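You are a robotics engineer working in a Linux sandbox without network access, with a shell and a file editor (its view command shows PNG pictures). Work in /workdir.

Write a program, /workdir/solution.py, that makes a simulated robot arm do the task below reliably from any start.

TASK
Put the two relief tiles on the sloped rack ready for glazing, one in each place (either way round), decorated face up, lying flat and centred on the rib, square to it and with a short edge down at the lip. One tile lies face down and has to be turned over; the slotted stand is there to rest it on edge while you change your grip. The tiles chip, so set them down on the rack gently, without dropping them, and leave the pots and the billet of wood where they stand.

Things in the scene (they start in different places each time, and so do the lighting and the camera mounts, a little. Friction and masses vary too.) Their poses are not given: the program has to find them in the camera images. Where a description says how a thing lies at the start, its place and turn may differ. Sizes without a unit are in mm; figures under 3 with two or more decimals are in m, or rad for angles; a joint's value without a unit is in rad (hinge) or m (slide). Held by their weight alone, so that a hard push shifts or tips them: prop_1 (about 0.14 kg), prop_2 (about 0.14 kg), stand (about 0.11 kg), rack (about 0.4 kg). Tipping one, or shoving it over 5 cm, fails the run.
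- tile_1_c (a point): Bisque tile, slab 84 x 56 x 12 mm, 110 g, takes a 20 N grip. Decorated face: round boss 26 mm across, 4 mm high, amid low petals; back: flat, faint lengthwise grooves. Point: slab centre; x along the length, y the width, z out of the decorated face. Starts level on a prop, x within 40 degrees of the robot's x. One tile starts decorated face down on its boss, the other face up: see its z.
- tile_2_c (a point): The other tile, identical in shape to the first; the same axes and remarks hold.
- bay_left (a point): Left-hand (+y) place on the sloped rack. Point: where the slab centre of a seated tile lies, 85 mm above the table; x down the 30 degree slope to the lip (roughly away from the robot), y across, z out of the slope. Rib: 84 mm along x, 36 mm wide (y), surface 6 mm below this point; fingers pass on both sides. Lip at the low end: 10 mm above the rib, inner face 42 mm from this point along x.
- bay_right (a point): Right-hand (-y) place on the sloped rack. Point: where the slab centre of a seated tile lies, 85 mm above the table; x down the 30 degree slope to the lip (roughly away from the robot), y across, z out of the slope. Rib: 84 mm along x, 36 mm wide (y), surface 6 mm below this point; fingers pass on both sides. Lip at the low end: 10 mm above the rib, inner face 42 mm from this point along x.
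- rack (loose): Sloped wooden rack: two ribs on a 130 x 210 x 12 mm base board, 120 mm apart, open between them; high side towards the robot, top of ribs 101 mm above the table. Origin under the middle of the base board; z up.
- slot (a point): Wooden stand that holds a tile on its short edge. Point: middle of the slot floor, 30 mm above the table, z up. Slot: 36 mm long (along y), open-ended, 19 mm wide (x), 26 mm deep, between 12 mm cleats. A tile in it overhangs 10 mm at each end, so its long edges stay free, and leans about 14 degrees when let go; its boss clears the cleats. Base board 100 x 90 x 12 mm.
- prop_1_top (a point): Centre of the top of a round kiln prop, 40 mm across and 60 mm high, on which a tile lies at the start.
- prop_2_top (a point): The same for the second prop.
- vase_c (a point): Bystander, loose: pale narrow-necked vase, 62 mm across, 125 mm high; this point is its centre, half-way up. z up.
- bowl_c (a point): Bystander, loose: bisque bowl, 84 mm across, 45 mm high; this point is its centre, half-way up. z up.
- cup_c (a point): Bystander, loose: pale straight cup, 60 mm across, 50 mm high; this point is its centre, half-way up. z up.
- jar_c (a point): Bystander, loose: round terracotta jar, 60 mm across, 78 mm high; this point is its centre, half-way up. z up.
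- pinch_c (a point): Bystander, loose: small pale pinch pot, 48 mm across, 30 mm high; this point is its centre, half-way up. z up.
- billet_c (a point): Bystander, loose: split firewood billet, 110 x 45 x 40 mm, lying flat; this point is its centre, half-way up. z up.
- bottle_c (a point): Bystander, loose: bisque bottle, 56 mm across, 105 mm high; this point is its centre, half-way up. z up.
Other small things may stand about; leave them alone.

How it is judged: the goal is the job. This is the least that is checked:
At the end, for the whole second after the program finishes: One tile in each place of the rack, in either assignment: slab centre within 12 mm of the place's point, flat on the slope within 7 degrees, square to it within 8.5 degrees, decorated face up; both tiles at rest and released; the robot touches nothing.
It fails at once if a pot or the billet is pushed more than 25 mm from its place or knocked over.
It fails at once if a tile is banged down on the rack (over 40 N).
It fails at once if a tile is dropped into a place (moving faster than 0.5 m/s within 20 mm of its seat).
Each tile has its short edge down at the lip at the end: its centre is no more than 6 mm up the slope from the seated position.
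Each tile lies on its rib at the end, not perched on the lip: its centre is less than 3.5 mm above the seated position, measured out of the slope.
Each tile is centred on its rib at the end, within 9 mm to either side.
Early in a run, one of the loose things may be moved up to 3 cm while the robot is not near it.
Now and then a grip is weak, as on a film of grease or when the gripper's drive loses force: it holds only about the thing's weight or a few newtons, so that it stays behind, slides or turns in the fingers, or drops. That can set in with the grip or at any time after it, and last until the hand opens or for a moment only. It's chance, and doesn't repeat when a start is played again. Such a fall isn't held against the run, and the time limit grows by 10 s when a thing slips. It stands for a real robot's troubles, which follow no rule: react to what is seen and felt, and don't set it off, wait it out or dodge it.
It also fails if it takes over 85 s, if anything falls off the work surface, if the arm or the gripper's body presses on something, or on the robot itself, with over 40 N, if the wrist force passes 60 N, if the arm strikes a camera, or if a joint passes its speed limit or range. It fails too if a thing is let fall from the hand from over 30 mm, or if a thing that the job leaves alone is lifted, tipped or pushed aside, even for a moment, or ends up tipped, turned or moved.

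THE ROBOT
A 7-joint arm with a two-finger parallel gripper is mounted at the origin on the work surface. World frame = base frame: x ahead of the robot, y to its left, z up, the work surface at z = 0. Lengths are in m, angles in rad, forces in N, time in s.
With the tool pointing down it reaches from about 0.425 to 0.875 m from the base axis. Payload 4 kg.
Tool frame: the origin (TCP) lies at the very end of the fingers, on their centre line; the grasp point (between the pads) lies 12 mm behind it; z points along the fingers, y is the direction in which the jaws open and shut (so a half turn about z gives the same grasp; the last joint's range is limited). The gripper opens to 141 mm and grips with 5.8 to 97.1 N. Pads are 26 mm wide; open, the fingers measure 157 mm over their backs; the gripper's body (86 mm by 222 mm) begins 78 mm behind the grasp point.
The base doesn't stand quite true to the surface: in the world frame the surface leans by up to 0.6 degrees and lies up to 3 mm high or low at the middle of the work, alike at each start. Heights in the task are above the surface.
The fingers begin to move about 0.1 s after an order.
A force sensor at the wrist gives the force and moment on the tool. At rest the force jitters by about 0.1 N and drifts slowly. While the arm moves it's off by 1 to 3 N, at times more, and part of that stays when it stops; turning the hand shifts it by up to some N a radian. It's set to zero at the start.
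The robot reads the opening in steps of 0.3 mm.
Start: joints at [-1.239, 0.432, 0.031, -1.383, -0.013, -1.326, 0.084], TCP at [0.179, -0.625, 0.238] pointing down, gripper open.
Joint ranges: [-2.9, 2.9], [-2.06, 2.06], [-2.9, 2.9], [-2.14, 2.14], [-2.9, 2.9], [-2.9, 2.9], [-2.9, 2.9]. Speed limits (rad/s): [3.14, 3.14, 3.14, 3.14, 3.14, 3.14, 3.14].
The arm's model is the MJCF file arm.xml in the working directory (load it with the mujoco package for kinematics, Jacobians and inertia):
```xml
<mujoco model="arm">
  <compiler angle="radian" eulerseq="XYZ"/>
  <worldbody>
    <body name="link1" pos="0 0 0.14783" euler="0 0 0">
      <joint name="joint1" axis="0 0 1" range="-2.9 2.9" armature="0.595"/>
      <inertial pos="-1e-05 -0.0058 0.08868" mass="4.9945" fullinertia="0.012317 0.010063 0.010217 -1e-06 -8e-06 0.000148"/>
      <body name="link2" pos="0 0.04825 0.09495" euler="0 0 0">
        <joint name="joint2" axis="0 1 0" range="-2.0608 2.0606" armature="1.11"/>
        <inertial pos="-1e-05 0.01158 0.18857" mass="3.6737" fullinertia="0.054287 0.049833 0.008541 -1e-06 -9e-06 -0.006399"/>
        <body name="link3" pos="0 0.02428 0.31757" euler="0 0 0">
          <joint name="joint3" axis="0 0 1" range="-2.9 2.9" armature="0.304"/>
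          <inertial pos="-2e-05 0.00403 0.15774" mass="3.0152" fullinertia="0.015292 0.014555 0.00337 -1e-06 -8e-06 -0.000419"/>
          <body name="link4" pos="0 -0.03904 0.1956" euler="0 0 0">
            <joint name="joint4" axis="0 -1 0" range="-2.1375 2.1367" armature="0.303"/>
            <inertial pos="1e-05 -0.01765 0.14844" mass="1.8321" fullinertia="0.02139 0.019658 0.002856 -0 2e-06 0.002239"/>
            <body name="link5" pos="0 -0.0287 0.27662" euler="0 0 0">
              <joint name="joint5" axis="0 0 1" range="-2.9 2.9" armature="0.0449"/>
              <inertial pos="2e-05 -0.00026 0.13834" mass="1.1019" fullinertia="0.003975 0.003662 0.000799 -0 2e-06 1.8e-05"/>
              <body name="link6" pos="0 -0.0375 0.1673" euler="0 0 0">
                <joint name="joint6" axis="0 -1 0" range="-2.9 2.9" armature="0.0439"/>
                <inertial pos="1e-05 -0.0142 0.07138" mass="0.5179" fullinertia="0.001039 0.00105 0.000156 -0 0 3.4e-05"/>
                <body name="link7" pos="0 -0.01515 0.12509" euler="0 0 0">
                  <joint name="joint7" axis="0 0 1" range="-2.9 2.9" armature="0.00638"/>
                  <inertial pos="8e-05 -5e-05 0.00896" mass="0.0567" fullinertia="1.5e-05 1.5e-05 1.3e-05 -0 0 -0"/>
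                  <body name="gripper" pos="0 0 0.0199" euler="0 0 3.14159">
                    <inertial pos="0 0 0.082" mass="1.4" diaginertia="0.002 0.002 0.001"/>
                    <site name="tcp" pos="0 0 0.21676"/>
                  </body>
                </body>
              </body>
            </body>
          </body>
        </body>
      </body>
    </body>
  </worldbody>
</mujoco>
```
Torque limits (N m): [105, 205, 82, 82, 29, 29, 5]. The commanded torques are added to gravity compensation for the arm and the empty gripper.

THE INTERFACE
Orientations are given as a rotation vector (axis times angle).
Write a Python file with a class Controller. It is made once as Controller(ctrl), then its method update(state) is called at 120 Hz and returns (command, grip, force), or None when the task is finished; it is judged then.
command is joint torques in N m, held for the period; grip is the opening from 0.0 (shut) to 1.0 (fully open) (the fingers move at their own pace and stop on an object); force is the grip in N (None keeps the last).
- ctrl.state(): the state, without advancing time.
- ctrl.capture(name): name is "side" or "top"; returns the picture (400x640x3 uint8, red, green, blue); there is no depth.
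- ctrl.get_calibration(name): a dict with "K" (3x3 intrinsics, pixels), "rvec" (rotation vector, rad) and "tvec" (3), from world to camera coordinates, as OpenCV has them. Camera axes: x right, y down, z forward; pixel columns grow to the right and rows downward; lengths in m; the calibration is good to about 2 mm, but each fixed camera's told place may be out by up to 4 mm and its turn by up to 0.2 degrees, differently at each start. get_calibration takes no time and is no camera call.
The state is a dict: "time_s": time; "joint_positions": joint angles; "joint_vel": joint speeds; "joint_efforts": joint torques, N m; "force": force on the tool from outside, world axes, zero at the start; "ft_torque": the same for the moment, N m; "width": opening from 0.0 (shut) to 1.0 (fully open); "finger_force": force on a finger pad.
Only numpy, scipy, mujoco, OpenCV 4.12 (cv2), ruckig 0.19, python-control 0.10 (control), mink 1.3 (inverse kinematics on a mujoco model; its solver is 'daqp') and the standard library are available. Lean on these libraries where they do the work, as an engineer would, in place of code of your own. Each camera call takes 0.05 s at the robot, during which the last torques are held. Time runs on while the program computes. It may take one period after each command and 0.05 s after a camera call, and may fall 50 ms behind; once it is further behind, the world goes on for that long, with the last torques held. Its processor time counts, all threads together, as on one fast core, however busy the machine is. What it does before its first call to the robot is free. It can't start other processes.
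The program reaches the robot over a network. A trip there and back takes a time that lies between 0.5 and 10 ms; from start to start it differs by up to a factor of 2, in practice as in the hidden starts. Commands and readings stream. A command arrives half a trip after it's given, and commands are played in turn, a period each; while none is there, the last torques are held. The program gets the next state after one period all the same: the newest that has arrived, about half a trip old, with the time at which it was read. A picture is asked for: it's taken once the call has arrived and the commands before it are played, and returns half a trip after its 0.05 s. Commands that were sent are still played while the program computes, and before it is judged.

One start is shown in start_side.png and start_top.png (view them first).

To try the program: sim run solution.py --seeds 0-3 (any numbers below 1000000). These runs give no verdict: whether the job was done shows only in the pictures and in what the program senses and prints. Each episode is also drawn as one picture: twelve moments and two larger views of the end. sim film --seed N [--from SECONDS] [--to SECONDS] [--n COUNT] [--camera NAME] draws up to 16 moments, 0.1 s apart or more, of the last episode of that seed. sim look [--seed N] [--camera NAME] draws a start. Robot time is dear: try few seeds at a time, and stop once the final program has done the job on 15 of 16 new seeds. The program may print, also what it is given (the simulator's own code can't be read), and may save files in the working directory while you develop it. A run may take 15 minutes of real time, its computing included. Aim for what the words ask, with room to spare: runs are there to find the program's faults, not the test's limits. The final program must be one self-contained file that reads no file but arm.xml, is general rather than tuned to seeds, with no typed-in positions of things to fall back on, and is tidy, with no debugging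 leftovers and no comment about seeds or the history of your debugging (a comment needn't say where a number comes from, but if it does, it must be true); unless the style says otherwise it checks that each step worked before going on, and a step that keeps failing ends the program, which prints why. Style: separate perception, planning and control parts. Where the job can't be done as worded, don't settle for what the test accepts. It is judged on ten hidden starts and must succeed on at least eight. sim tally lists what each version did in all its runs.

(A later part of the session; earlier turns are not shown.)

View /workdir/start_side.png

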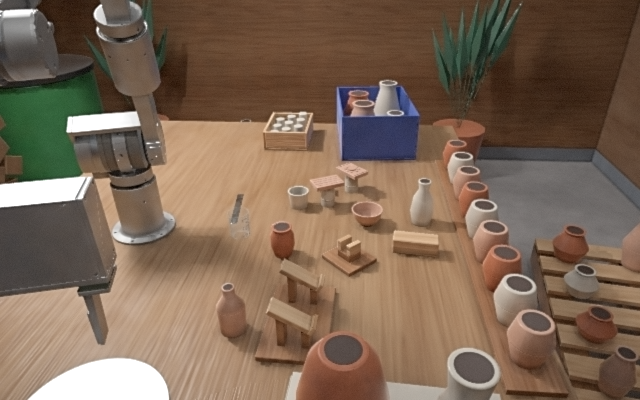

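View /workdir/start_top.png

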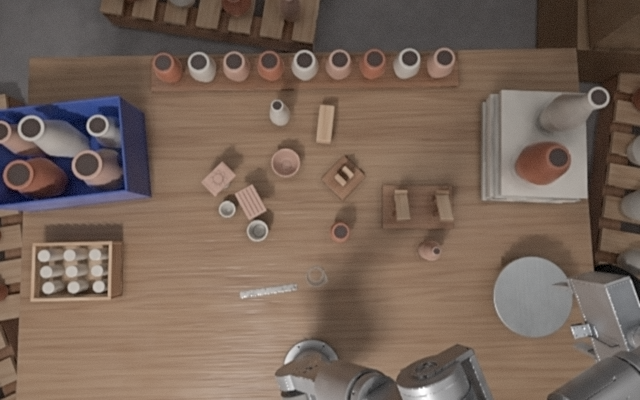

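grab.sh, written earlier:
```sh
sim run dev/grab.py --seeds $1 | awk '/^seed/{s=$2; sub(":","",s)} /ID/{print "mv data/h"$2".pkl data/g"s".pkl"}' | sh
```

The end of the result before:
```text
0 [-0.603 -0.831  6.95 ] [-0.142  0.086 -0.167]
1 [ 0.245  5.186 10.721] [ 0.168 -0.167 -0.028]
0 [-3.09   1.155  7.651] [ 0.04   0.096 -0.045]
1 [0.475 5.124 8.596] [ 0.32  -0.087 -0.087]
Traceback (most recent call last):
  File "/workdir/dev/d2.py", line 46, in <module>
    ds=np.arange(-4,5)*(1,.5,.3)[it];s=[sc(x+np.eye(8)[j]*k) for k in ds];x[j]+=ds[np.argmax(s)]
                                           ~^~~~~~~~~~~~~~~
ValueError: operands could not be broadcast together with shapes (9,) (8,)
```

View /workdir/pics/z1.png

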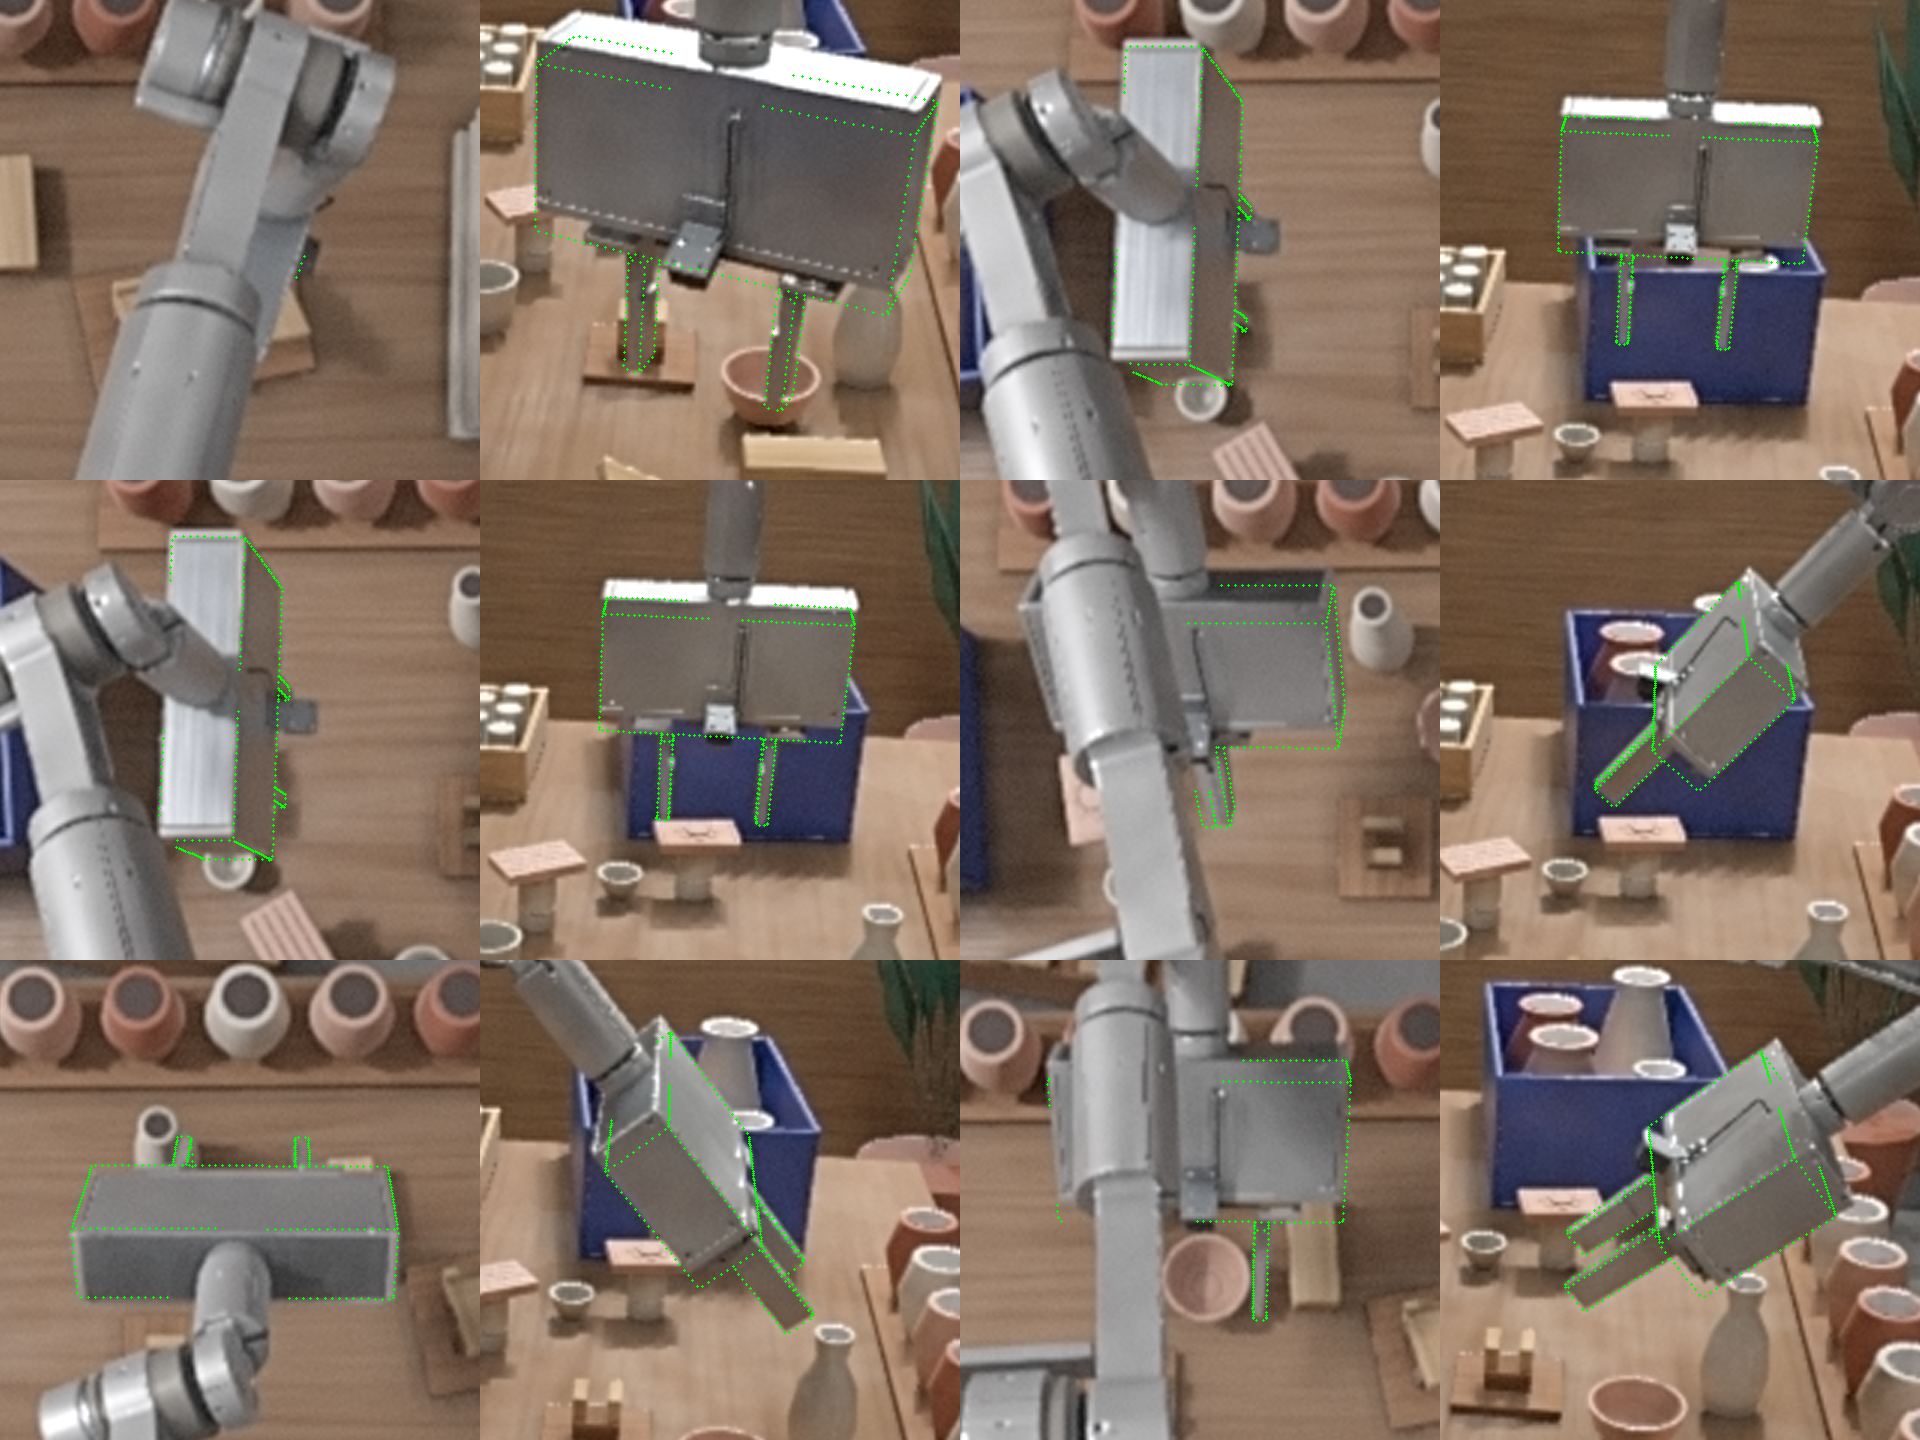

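```bash
cd /workdir; sed -i 's/np.eye(8)/np.eye(9)/; s/for it in range(3)/for it in (0,0,1,1,2)/; s/doubt(2.5,2.5,2.5,.12,.12,.12)/doubt(2.5,2.5,.5,.12,.12,.08)/' dev/d2.py; OMP_NUM_THREADS=1 python dev/d2.py
cat > /tmp/b.py <<'E'
import sys; sys.path.insert(0,'dev')
from common import *
# straightness of long edges
for s in (0,1,2):
  v=load(s)[0];g=v.im.mean(2)
  cv2.imwrite(f'/tmp/e{s}.png',cv2.resize(v.im[35:105,:,::-1].astype(np.uint8),None,fx=1,fy=8,interpolation=cv2.INTER_CUBIC))
cv2.imwrite('pics/z2.png',np.hstack([cv2.imread(f'/tmp/e{s}.png') for s in range(3)]))
E
python /tmp/b.py
```

View /workdir/pics/z1.png

View /workdir/pics/z2.png

```text
0 [-2.281 -3.19   2.781] [-0.324  0.21  -0.128]
1 [-1.881  4.496  1.051] [ 0.002 -0.099 -0.112]
0 [-5.35  -1.379  2.698] [-0.141  0.26  -0.017]
1 [-1.728  4.472  1.33 ] [ 0.177 -0.028 -0.097]
[ -26.   28.  111. -212. -104.   14.    9.    1.   15.] 0.4824062818293812
0 [-3.138 -0.043  1.465] [-0.064  0.253 -0.188]
1 [-0.996  4.312  0.624] [ 0.01  -0.169 -0.012]
0 [-4.161  1.722  0.971] [ 0.089  0.174 -0.   ]
1 [-1.404  4.245  0.754] [ 0.161 -0.048 -0.076]
[ -26.   28.  111. -213. -104.   11.    9.    1.   15.] 0.49361365467653623
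0 [-3.188 -2.26   1.242] [-0.256  0.241 -0.125]
1 [-0.917  3.394  0.319] [-0.011 -0.184  0.055]
0 [-3.854 -1.05   1.149] [-0.135  0.132  0.057]
1 [-1.944  3.382 -0.14 ] [ 0.133 -0.02  -0.074]
[ -26.    28.   111.  -213.  -104.5   10.5    9.     2.    15. ] 0.5064895778947756
0 [-3.083 -2.726  1.226] [-0.29   0.234 -0.129]
1 [-0.761  3.155  0.215] [-0.019 -0.19   0.051]
0 [-3.535 -1.468  1.12 ] [-0.159  0.113  0.049]
1 [-1.716  3.135 -0.117] [ 0.125 -0.03  -0.071]
[ -26.    28.   111.  -213.  -104.5   10.     9.     2.    15. ] 0.507474580504484
0 [-2.911 -3.07   1.192] [-0.315  0.224 -0.136]
1 [-0.765  3.11   0.148] [-0.028 -0.189  0.046]
0 [-3.391 -1.887  1.131] [-0.187  0.104  0.04 ]
1 [-1.708  3.167 -0.171] [ 0.124 -0.031 -0.071]
[ -25.7   27.7  111.3 -213.3 -104.5   10.     9.     2.    15. ] 0.5087486810104398
0 [-2.62  -2.288  0.817] [-0.279  0.206 -0.106]
1 [-0.519  2.885 -0.349] [-0.028 -0.202  0.066]
0 [-2.749 -0.735  0.697] [-0.134  0.069  0.067]
1 [-1.469  2.934 -0.723] [ 0.122 -0.045 -0.051]
[ 0.087  3.272 -1.432] 0.7145108610461204 [array([0.9, 0.3]), array([ 0. , -0.3])]
[ 0.1   -1.559  0.211] 0.7093859396276709 [array([ 0.6, -0.1]), array([0.1, 0.2])]
[-0.084 -0.176  0.427] 0.6828460725026764 [array([ 0.1, -0.1]), array([-0.1,  0.1])]
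[-0.118 -0.273  0.04 ] 0.7038715510646745 [array([ 0.1, -0.1]), array([-0.1,  0.4])]
[ 1.452  0.964 -0.815] 0.6746273962767061 [array([-0.2, -0.4]), array([0.5, 0.3])]
[-2.686  0.165 -1.036] 0.6262130780834995 [array([-0.1,  0.4]), array([-1.3,  0.4])]
[ 1.606 -0.159  1.267] 0.6599302700573663 [array([ 0. , -0.5]), array([ 0.6, -0.3])]
[-0.009  3.235 -1.358] 0.7351055633717206 [array([1. , 0.3]), array([ 0. , -0.4])]
[-0.041 -1.298  0.173] 0.7197670006277519 [array([0.5, 0. ]), array([-0. ,  0.1])]
[-0.037  0.129 -0.121] 0.7331211336942672 [array([-0. , -0.1]), array([-0.1,  0.1])]
[-0.254 -0.141 -0.165] 0.7727461332888008 [array([0. , 0.1]), array([-0.1,  0.2])]
[ 1.059  0.826 -0.674] 0.6277932040538035 [array([-0.2, -0.6]), array([0.2, 0.2])]
[-3.925  0.061  0.   ] 0.695820637886666 [array([-0.1,  1.6]), array([-1.4,  0.3])]
[ 1.071 -0.267  0.609] 0.6312359347585457 [array([ 0. , -0.5]), array([ 0.5, -0.2])]
```

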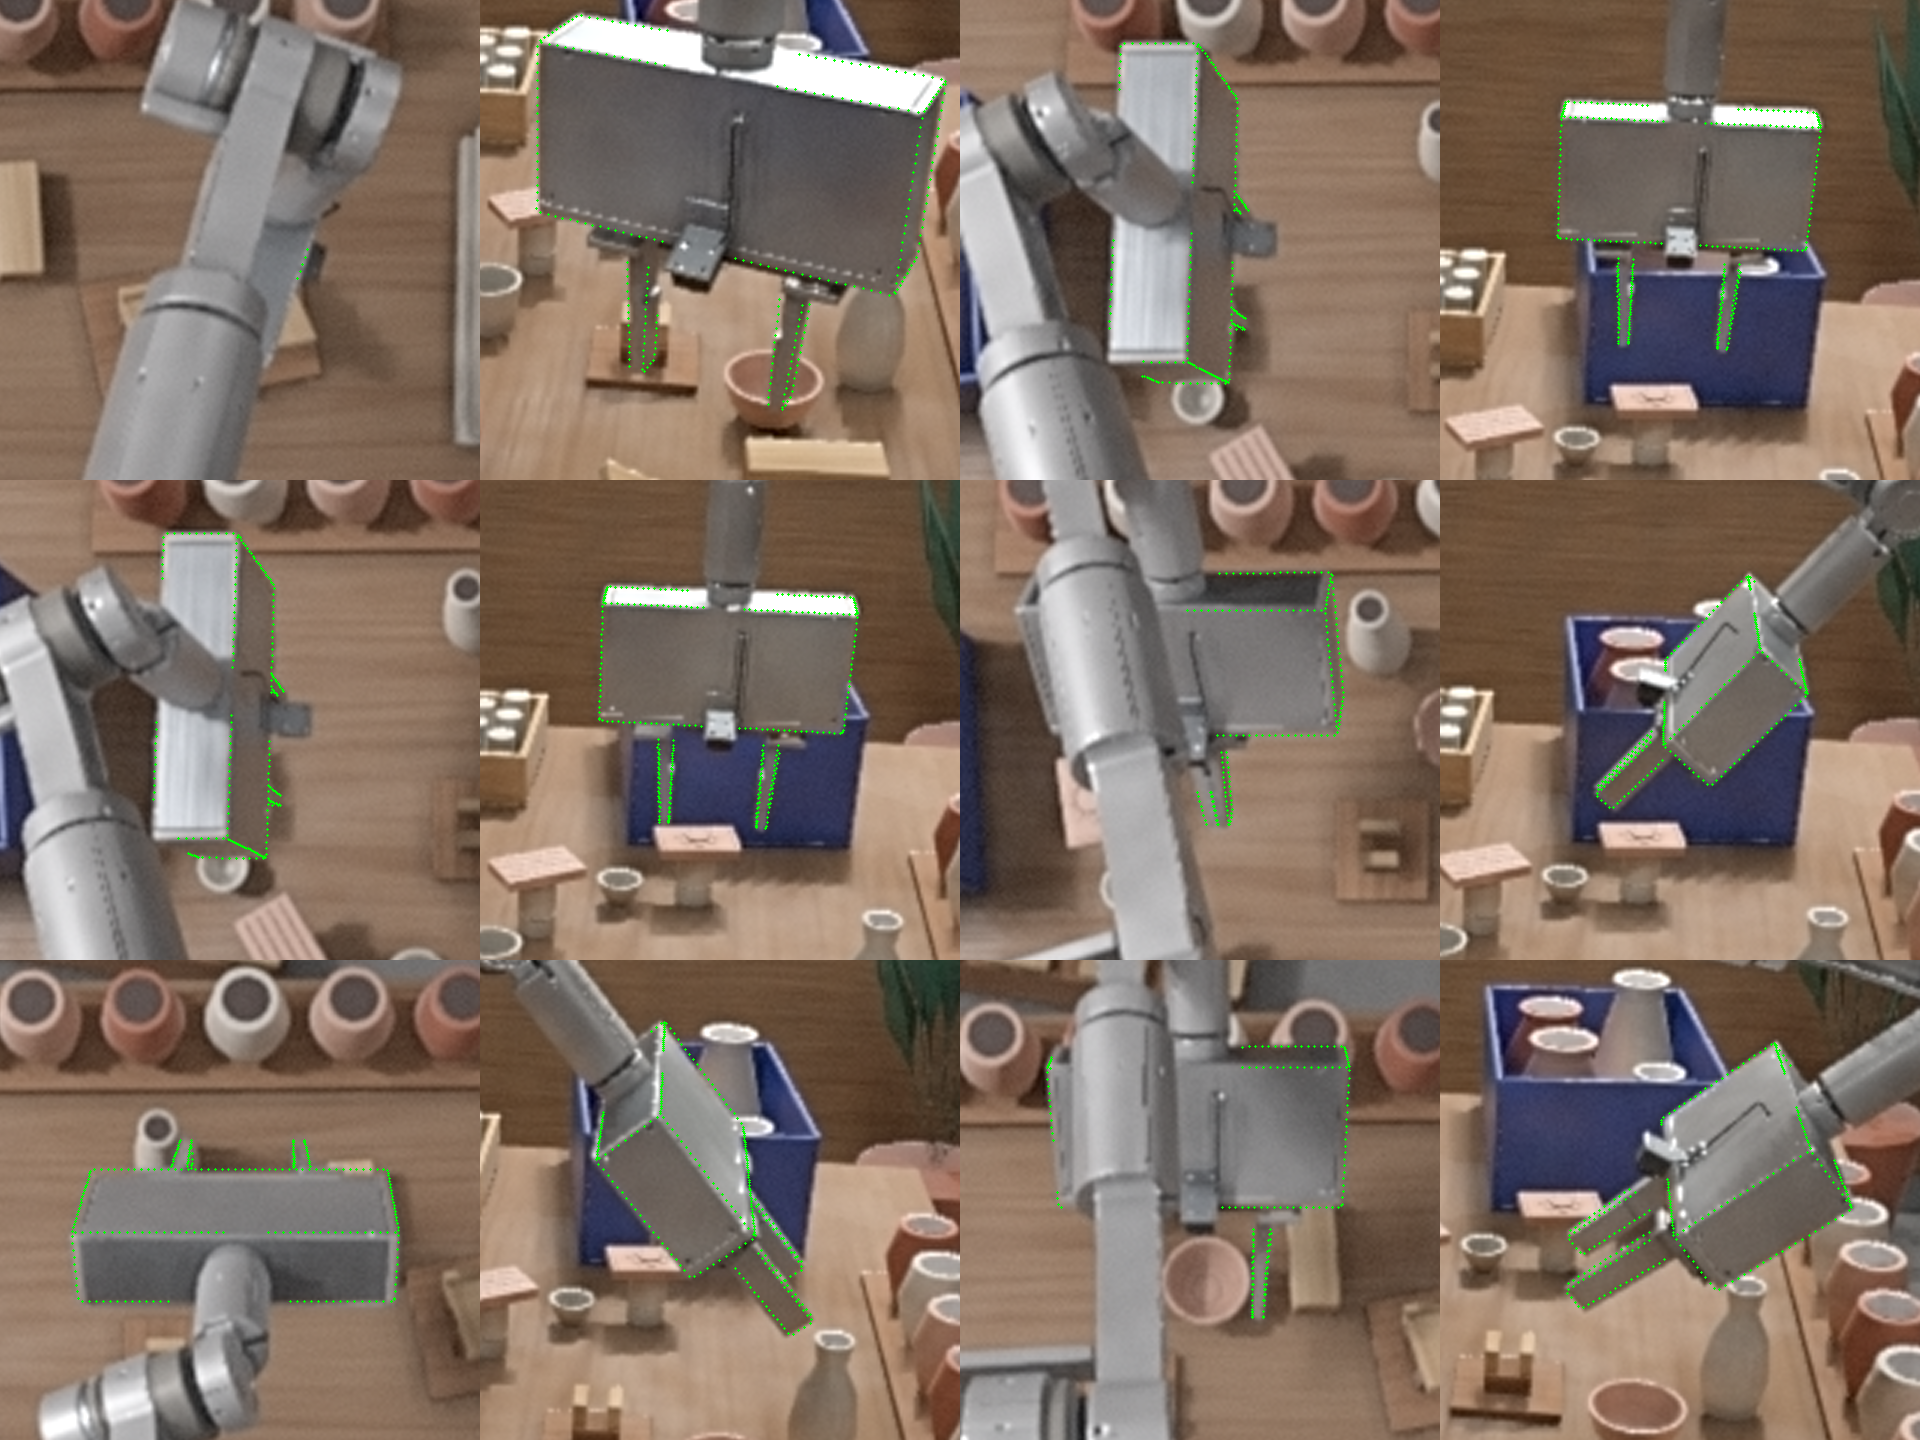

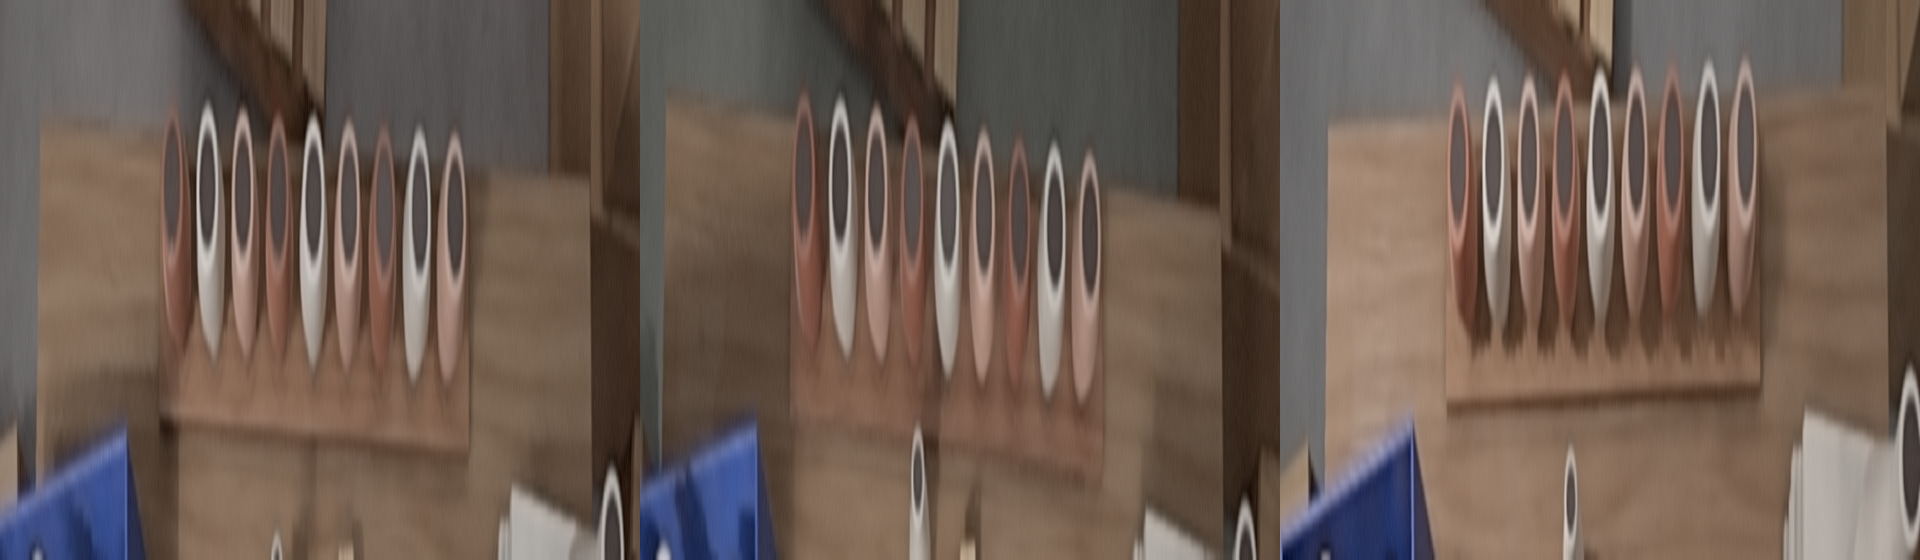

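```bash
cd /workdir; python - <<'E'
s=open('dev/d2.py').read()
s=s[:s.index("for it in (0,0")]+'''
from scipy.optimize import least_squares
x=np.array([-27,27,111,-216.5,-107.5,12,8.5,0,15.]);cal(x,True)
Q=[[p['state']['joint_positions'] for p in pickle.load(open(fn,'rb'))[1]] for fn in sorted(glob.glob('data/t2_*'))]
H0=lambda x,o:hand(x,o)
for name,sj,sf in(('dims',1e-6,1e-6),('dims+f',1e-6,.01),('all',.004,.01)):
  sig=np.r_[np.full(9,3.),np.full(7,sj),sf,sf,np.tile(doubt(2.5,2.5,2.5,.12,.12,.12),2*len(runs))];z=np.zeros(len(sig))
  obs=[]
  for r,sh in enumerate(runs):
    for k,(vs,T,o) in enumerate(sh):
        H=hand(x+1e-2*np.array([-1,1,1,-1,1,1,1,1,1]),o);xx=x+1e-2*np.array([-1,1,1,-1,1,1,1,1,1]);dP=np.array([(hand(xx+1e-3*e,o).points-H.points)/1e-3 for e in np.eye(9)])
        for c,v in enumerate(vs):
            s=~hidden(apply(T,H.points),v.camera.eye,placed(H.boxes,T)+v.robot_boxes)
            obs.append([r,k,c,v,H.points[s],dP[:,s],H.tangents[s]@T[:3,:3].T])
  def pts(p,o):
    r,k,c,v,P,dP,t=o[:7];cam=v.camera;w=p[18+6*(2*r+c):][:6]
    if not hasattr(cam,'K0'): cam.K0=cam.matrix.copy()
    cam.matrix=cam.K0.copy();cam.matrix[[0,1],[0,1]]*=1+p[16+c];cam.pose=cam.p0@shift(*w[:3])@turn(*w[3:])
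    return apply(fk(Q[r][k]+p[9:16])[0],P+np.tensordot(p[:9],dP,1))
  for sp in(2,1.5,1,.7,.5,.5):
    C=[]
    for o in obs:
        e=Edges(pts(z*sig,o),o[6]);px,n,_=o[3].outline(e);f,s=o[3].nearby_edges(e,np.arange(-5,5.1,.5));b=s*np.exp(-.5*(f/sp)**2);b/=b.sum(1,keepdims=True)+.25;w=b.sum(1)
        C.append((px+n*((b*f).sum(1)/(w+1e-9))[:,None],n*np.sqrt(w)[:,None]))
    F=lambda z:np.concatenate([((o[3].camera.project(pts(z*sig,o))-a)*n).sum(1) for o,(a,n) in zip(obs,C)]+[z])
    R=least_squares(F,z,max_nfev=3);z=R.x
  p=z*sig;print(name,R.cost,sum((n**2).sum() for a,n in C),x+p[:9],p[9:16]*1e3,p[16:18]*100);print(z[18:].reshape(-1,6))
'''
open('dev/d3.py','w').write(s)
E
OMP_NUM_THREADS=1 python dev/d3.py
```

```text
0 [-2.762  2.582  1.426] [ 0.027  0.214 -0.085]
1 [-1.024  0.509 -0.744] [-0.027 -0.165  0.077]
0 [-3.65  -2.699  0.845] [-0.144  0.164 -0.16 ]
1 [-1.405  0.573 -1.297] [ 0.138 -0.036  0.004]
dims 407.1727157784058 3710.380595244216 [ -26.981   26.276  111.46  -217.259 -107.734   12.057    8.748   -0.606   14.658] [ 0. -0.  0.  0.  0.  0.  0.] [ 0. -0.]
[[-0.402  0.319  0.774 -0.35   0.931 -0.915]
 [-0.708 -0.115 -1.894 -0.751 -1.247  0.569]
 [-0.844 -0.197  0.526 -0.311  0.556 -0.882]
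 [-1.082 -0.177 -2.847  0.32  -0.073 -0.121]]
dims+f 405.49543586474664 3720.498825255148 [ -27.008   26.336  111.517 -217.444 -107.797   12.077    8.823   -0.507   14.704] [-0. -0.  0.  0.  0.  0.  0.] [ 0.226 -0.412]
[[-0.396  0.348 -0.067 -0.296  0.936 -1.011]
 [-0.663 -0.391 -0.888 -1.15  -1.392  0.588]
 [-0.824 -0.133 -0.342 -0.221  0.543 -0.908]
 [-0.983 -0.483 -1.856 -0.133 -0.279 -0.107]]
all 392.2342170756112 3736.7899691990474 [ -27.122   26.209  111.464 -217.301 -107.522   12.286    9.012   -0.101   14.764] [-2.641 -1.659  1.861 -0.974  4.978  1.718 -1.265] [ 0.134 -0.495]
[[ 0.16   0.357  0.281 -0.551  0.177 -0.511]
 [-0.721 -0.308 -0.568 -1.118 -1.402  0.299]
 [-0.306 -0.232 -0.052 -0.603 -0.13  -0.417]
 [-1.054 -0.42  -1.577 -0.139 -0.233 -0.59 ]]
```

```bash
cd /workdir; cat > /tmp/b.py <<'E'
import sys; sys.path.insert(0,'dev')
from common import *
vs=load(1)
cv2.imwrite('pics/z1.png',np.vstack([cv2.resize(v.im[:,:,::-1].astype(np.uint8),None,fx=2,fy=2,interpolation=cv2.INTER_CUBIC) for v in vs]))
xs=np.arange(1.1,0,-.0015);ys=np.arange(.9,-.9,-.0015)
G=np.stack(np.meshgrid(xs,ys,[0.05],indexing='ij'),-1)[:,:,0]
im=np.mean([View.sample(v.im,v.camera.project(G)) for v in [load(s)[0] for s in range(16)]],0)
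cv2.imwrite('pics/z2.png',im[:,:,::-1].astype(np.uint8))
E
python /tmp/b.py
```

View /workdir/pics/z1.png

View /workdir/pics/z2.png

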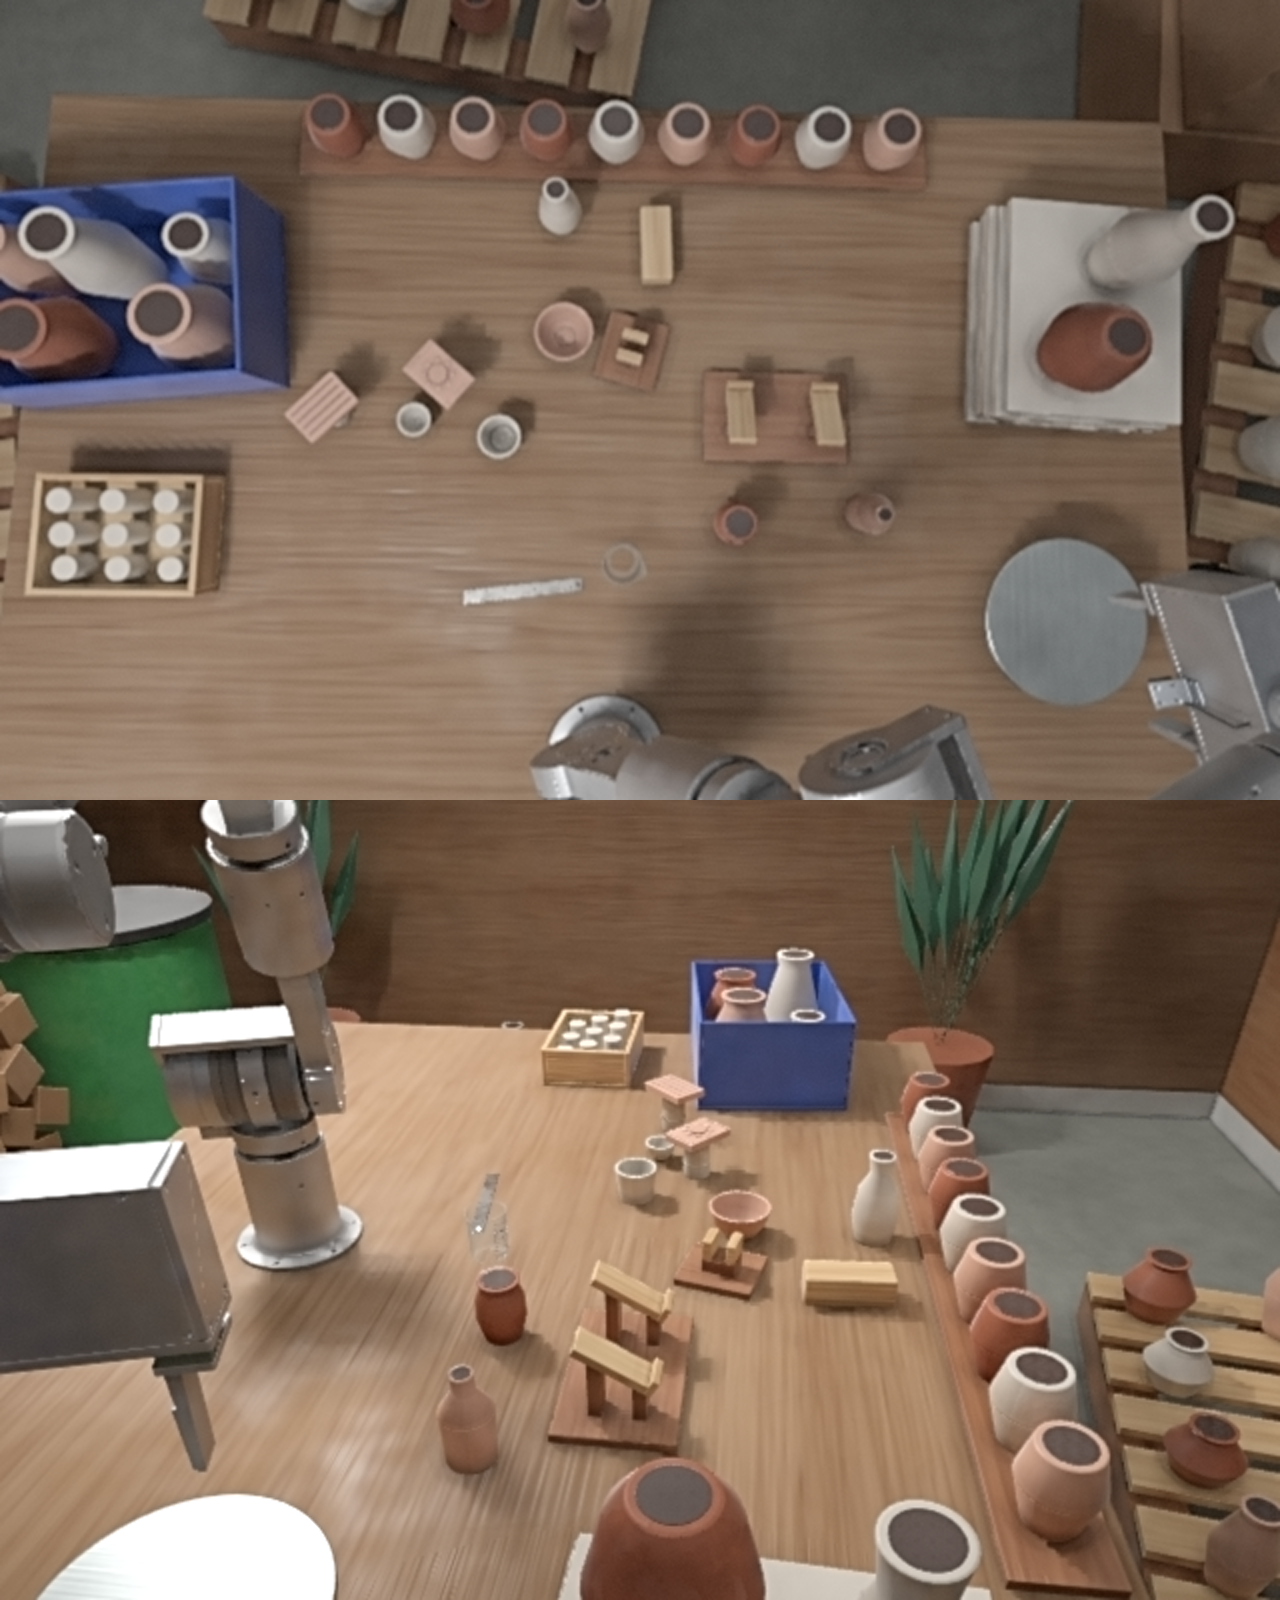

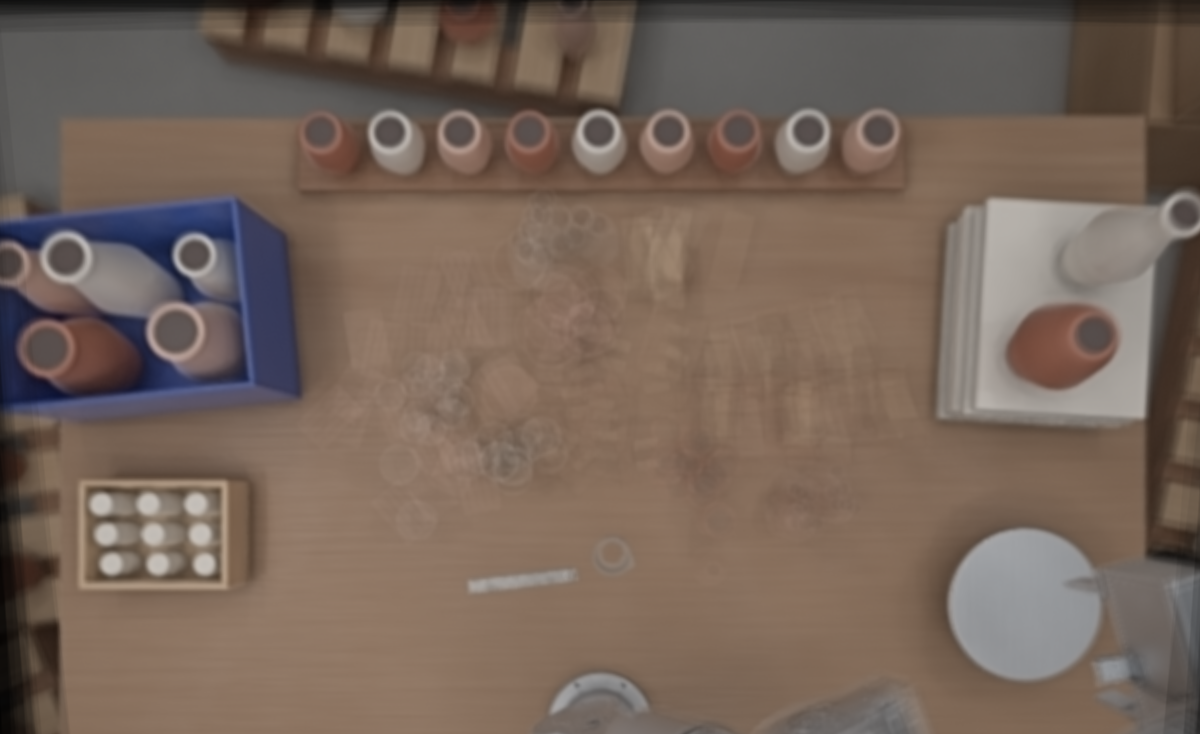

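```bash
cd /workdir; cat > /tmp/b.py <<'E'
import sys; sys.path.insert(0,'dev')
from common import *
from scipy.optimize import least_squares
vs=load(1)
for n,a,b in (('bin near',(238,372),(698,1021)),('bin far',(234,178),(854,1021)),('binpot',(160,314),(743,997)),('binvase',(47,233),(795,955)),('row',(616,120),(976,1207)),('terra',(1127,332),(674,1491)),('white',(1212,215),(927,1535)),('crate',(205,475),(630,1049)),('beaker',(622,562),(487,1213))):
    r=least_squares(lambda p:np.r_[vs[0].camera.project(p)-np.array(a)/2,vs[1].camera.project(p)-(np.array(b)-[0,800])/2],[.5,0,.1]);print(n,r.x,r.cost)
# pot shapes
ims=[]
for s,n,p in ((1,'jar',(.33,-.18)),(2,'jar',(.4,-.105)),(1,'vase',(.77,.085)),(1,'bottle',(.339,-.364)),(1,'cup',(.438,.16)),(3,'pinch pot',(.532,.237)),(1,'bowl',(.591,.073))):
    vs=load(s);sh=BYSTANDERS[n];ar=((p[0]-.03,p[0]+.03),(p[1]-.03,p[1]+.03))
    f=fit(sh,search(sh,vs[0],0,[0.],ar)[0],vs);print(n,f.pose[:3,3],f.score)
    ims+=[crop(v,[(sh,f.pose)],f.pose[:3,3]+UP*sh.height/2,32,5) for v in vs]
cv2.imwrite('pics/z1.png',grid(ims,6))
E
python /tmp/b.py; sh dev/grab.sh 16-39; python -c "
import mink,inspect;print(inspect.getsource(mink.solve_ik));print(inspect.getsource(mink.ConfigurationLimit.__init__)[:900]);print(inspect.getsource(mink.Configuration.update))"
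```

View /workdir/pics/z1.png

```text
bin near [0.507 0.476 0.154] 0.01644884835085371
bin far [0.763 0.498 0.153] 0.36925602016818404
binpot [0.578 0.572 0.165] 0.14659009782441215
binvase [0.667 0.692 0.206] 0.21523932640062832
row [0.879 0.004 0.097] 0.13493235335130077
terra [ 0.561 -0.615  0.248] 0.39512157475864546
white [ 0.691 -0.684  0.307] 0.2556511869551382
crate [0.38  0.547 0.072] 0.8752954661226462
beaker [ 0.269 -0.015  0.063] 0.025977400816011315
jar [ 0.324 -0.172 -0.001] 0.696638236594324
jar [ 0.398 -0.099  0.003] 0.7192395682409146
vase [ 0.77   0.085 -0.003] 0.7364143553637847
bottle [ 0.339 -0.364 -0.001] 0.6871382568503718
cup [ 0.438  0.16  -0.001] 0.7698760220003237
pinch pot [ 0.532  0.237 -0.002] 0.6823100746235398
bowl [ 0.591  0.073 -0.001] 0.6994935267142414
def solve_ik(
    configuration: Configuration,
    tasks: Sequence[BaseTask],
    dt: float,
    solver: str,
    damping: float = 1e-12,
    safety_break: bool = False,
    limits: Sequence[Limit] | None = None,
    constraints: Sequence[Task] | None = None,
    **kwargs,
) -> np.ndarray:
    r"""Solve the differential inverse kinematics problem.

    Computes a velocity tangent to the current robot configuration. The computed
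    velocity satisfies at (weighted) best the set of provided kinematic tasks.

    Args:
        configuration: Robot configuration.
        tasks: List of kinematic tasks.
        dt: Integration timestep in [s].
        solver: Backend quadratic programming (QP) solver.
        damping: Levenberg-Marquardt damping applied to all tasks. Higher values
            improve numerical stability but slow down task convergence. This
            value applies to all dofs, including floating-base coordinates.
        safety_break: If True, stop execution and raise an exception if
            the current configuration is outside limits. If False, print a
            warning and continue execution.
        limits: List of limits to enforce. Set to empty list to disable. If None,
            defaults to a configuration limit.
        constraints: List of tasks to enforce as equality constraints. These tasks
            will be satisfied exactly rather than in a least-squares sense.
        kwargs: Keyword arguments to forward to the backend QP solver.

    Raises:
        NotWithinConfigurationLimits: If the current configuration is outside
            the joint limits and `safety_break` is True.
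        NoSolutionFound: If the QP solver fails to find a solution.

    Returns:
        Velocity :math:`v` in tangent space.
    """
    configuration.check_limits(safety_break=safety_break)
    problem = build_ik(configuration, tasks, dt, damping, limits, constraints)
    result = qpsolvers.solve_problem(problem, solver=solver, **kwargs)
    if not result.found:
        raise NoSolutionFound(solver)
    delta_q = result.x
    assert delta_q is not None
    v: np.ndarray = delta_q / dt
    return v

    def __init__(
        self,
        model: mujoco.MjModel,
        gain: float = 0.95,
        min_distance_from_limits: float = 0.0,
    ):
        """Initialize configuration limits.

        Args:
            model: MuJoCo model.
            gain: Gain factor in (0, 1] that determines how fast each joint is
                allowed to move towards the joint limits at each timestep. Values lower
                ttan 1 are safer but may make the joints move slowly.
            min_distance_from_limits: Offset in meters (slide joints) or radians
                (hinge and ball joints) to be added to the limits. Positive values
                decrease the range of motion, negative values increase it (i.e.
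                negative values allow penetration).
        """
        if not 0.0 < gain <= 1.0:
            raise LimitDefinitionError(
                f"{self.__class__.__name__} 
    def update(self, q: np.ndarray | None = None) -> None:
        """Run forward kinematics.

        Args:
            q: Optional configuration vector to override internal `data.qpos` with.
        """
        if q is not None:
            self.data.qpos = q
        # The minimal function call required to get updated frame transforms is
        # mj_kinematics. An extra call to mj_comPos is required for updated Jacobians.
        mujoco.mj_kinematics(self.model, self.data)
        mujoco.mj_comPos(self.model, self.data)
        if self.model.neq > 0:
            mujoco.mj_makeConstraint(self.model, self.data)
```

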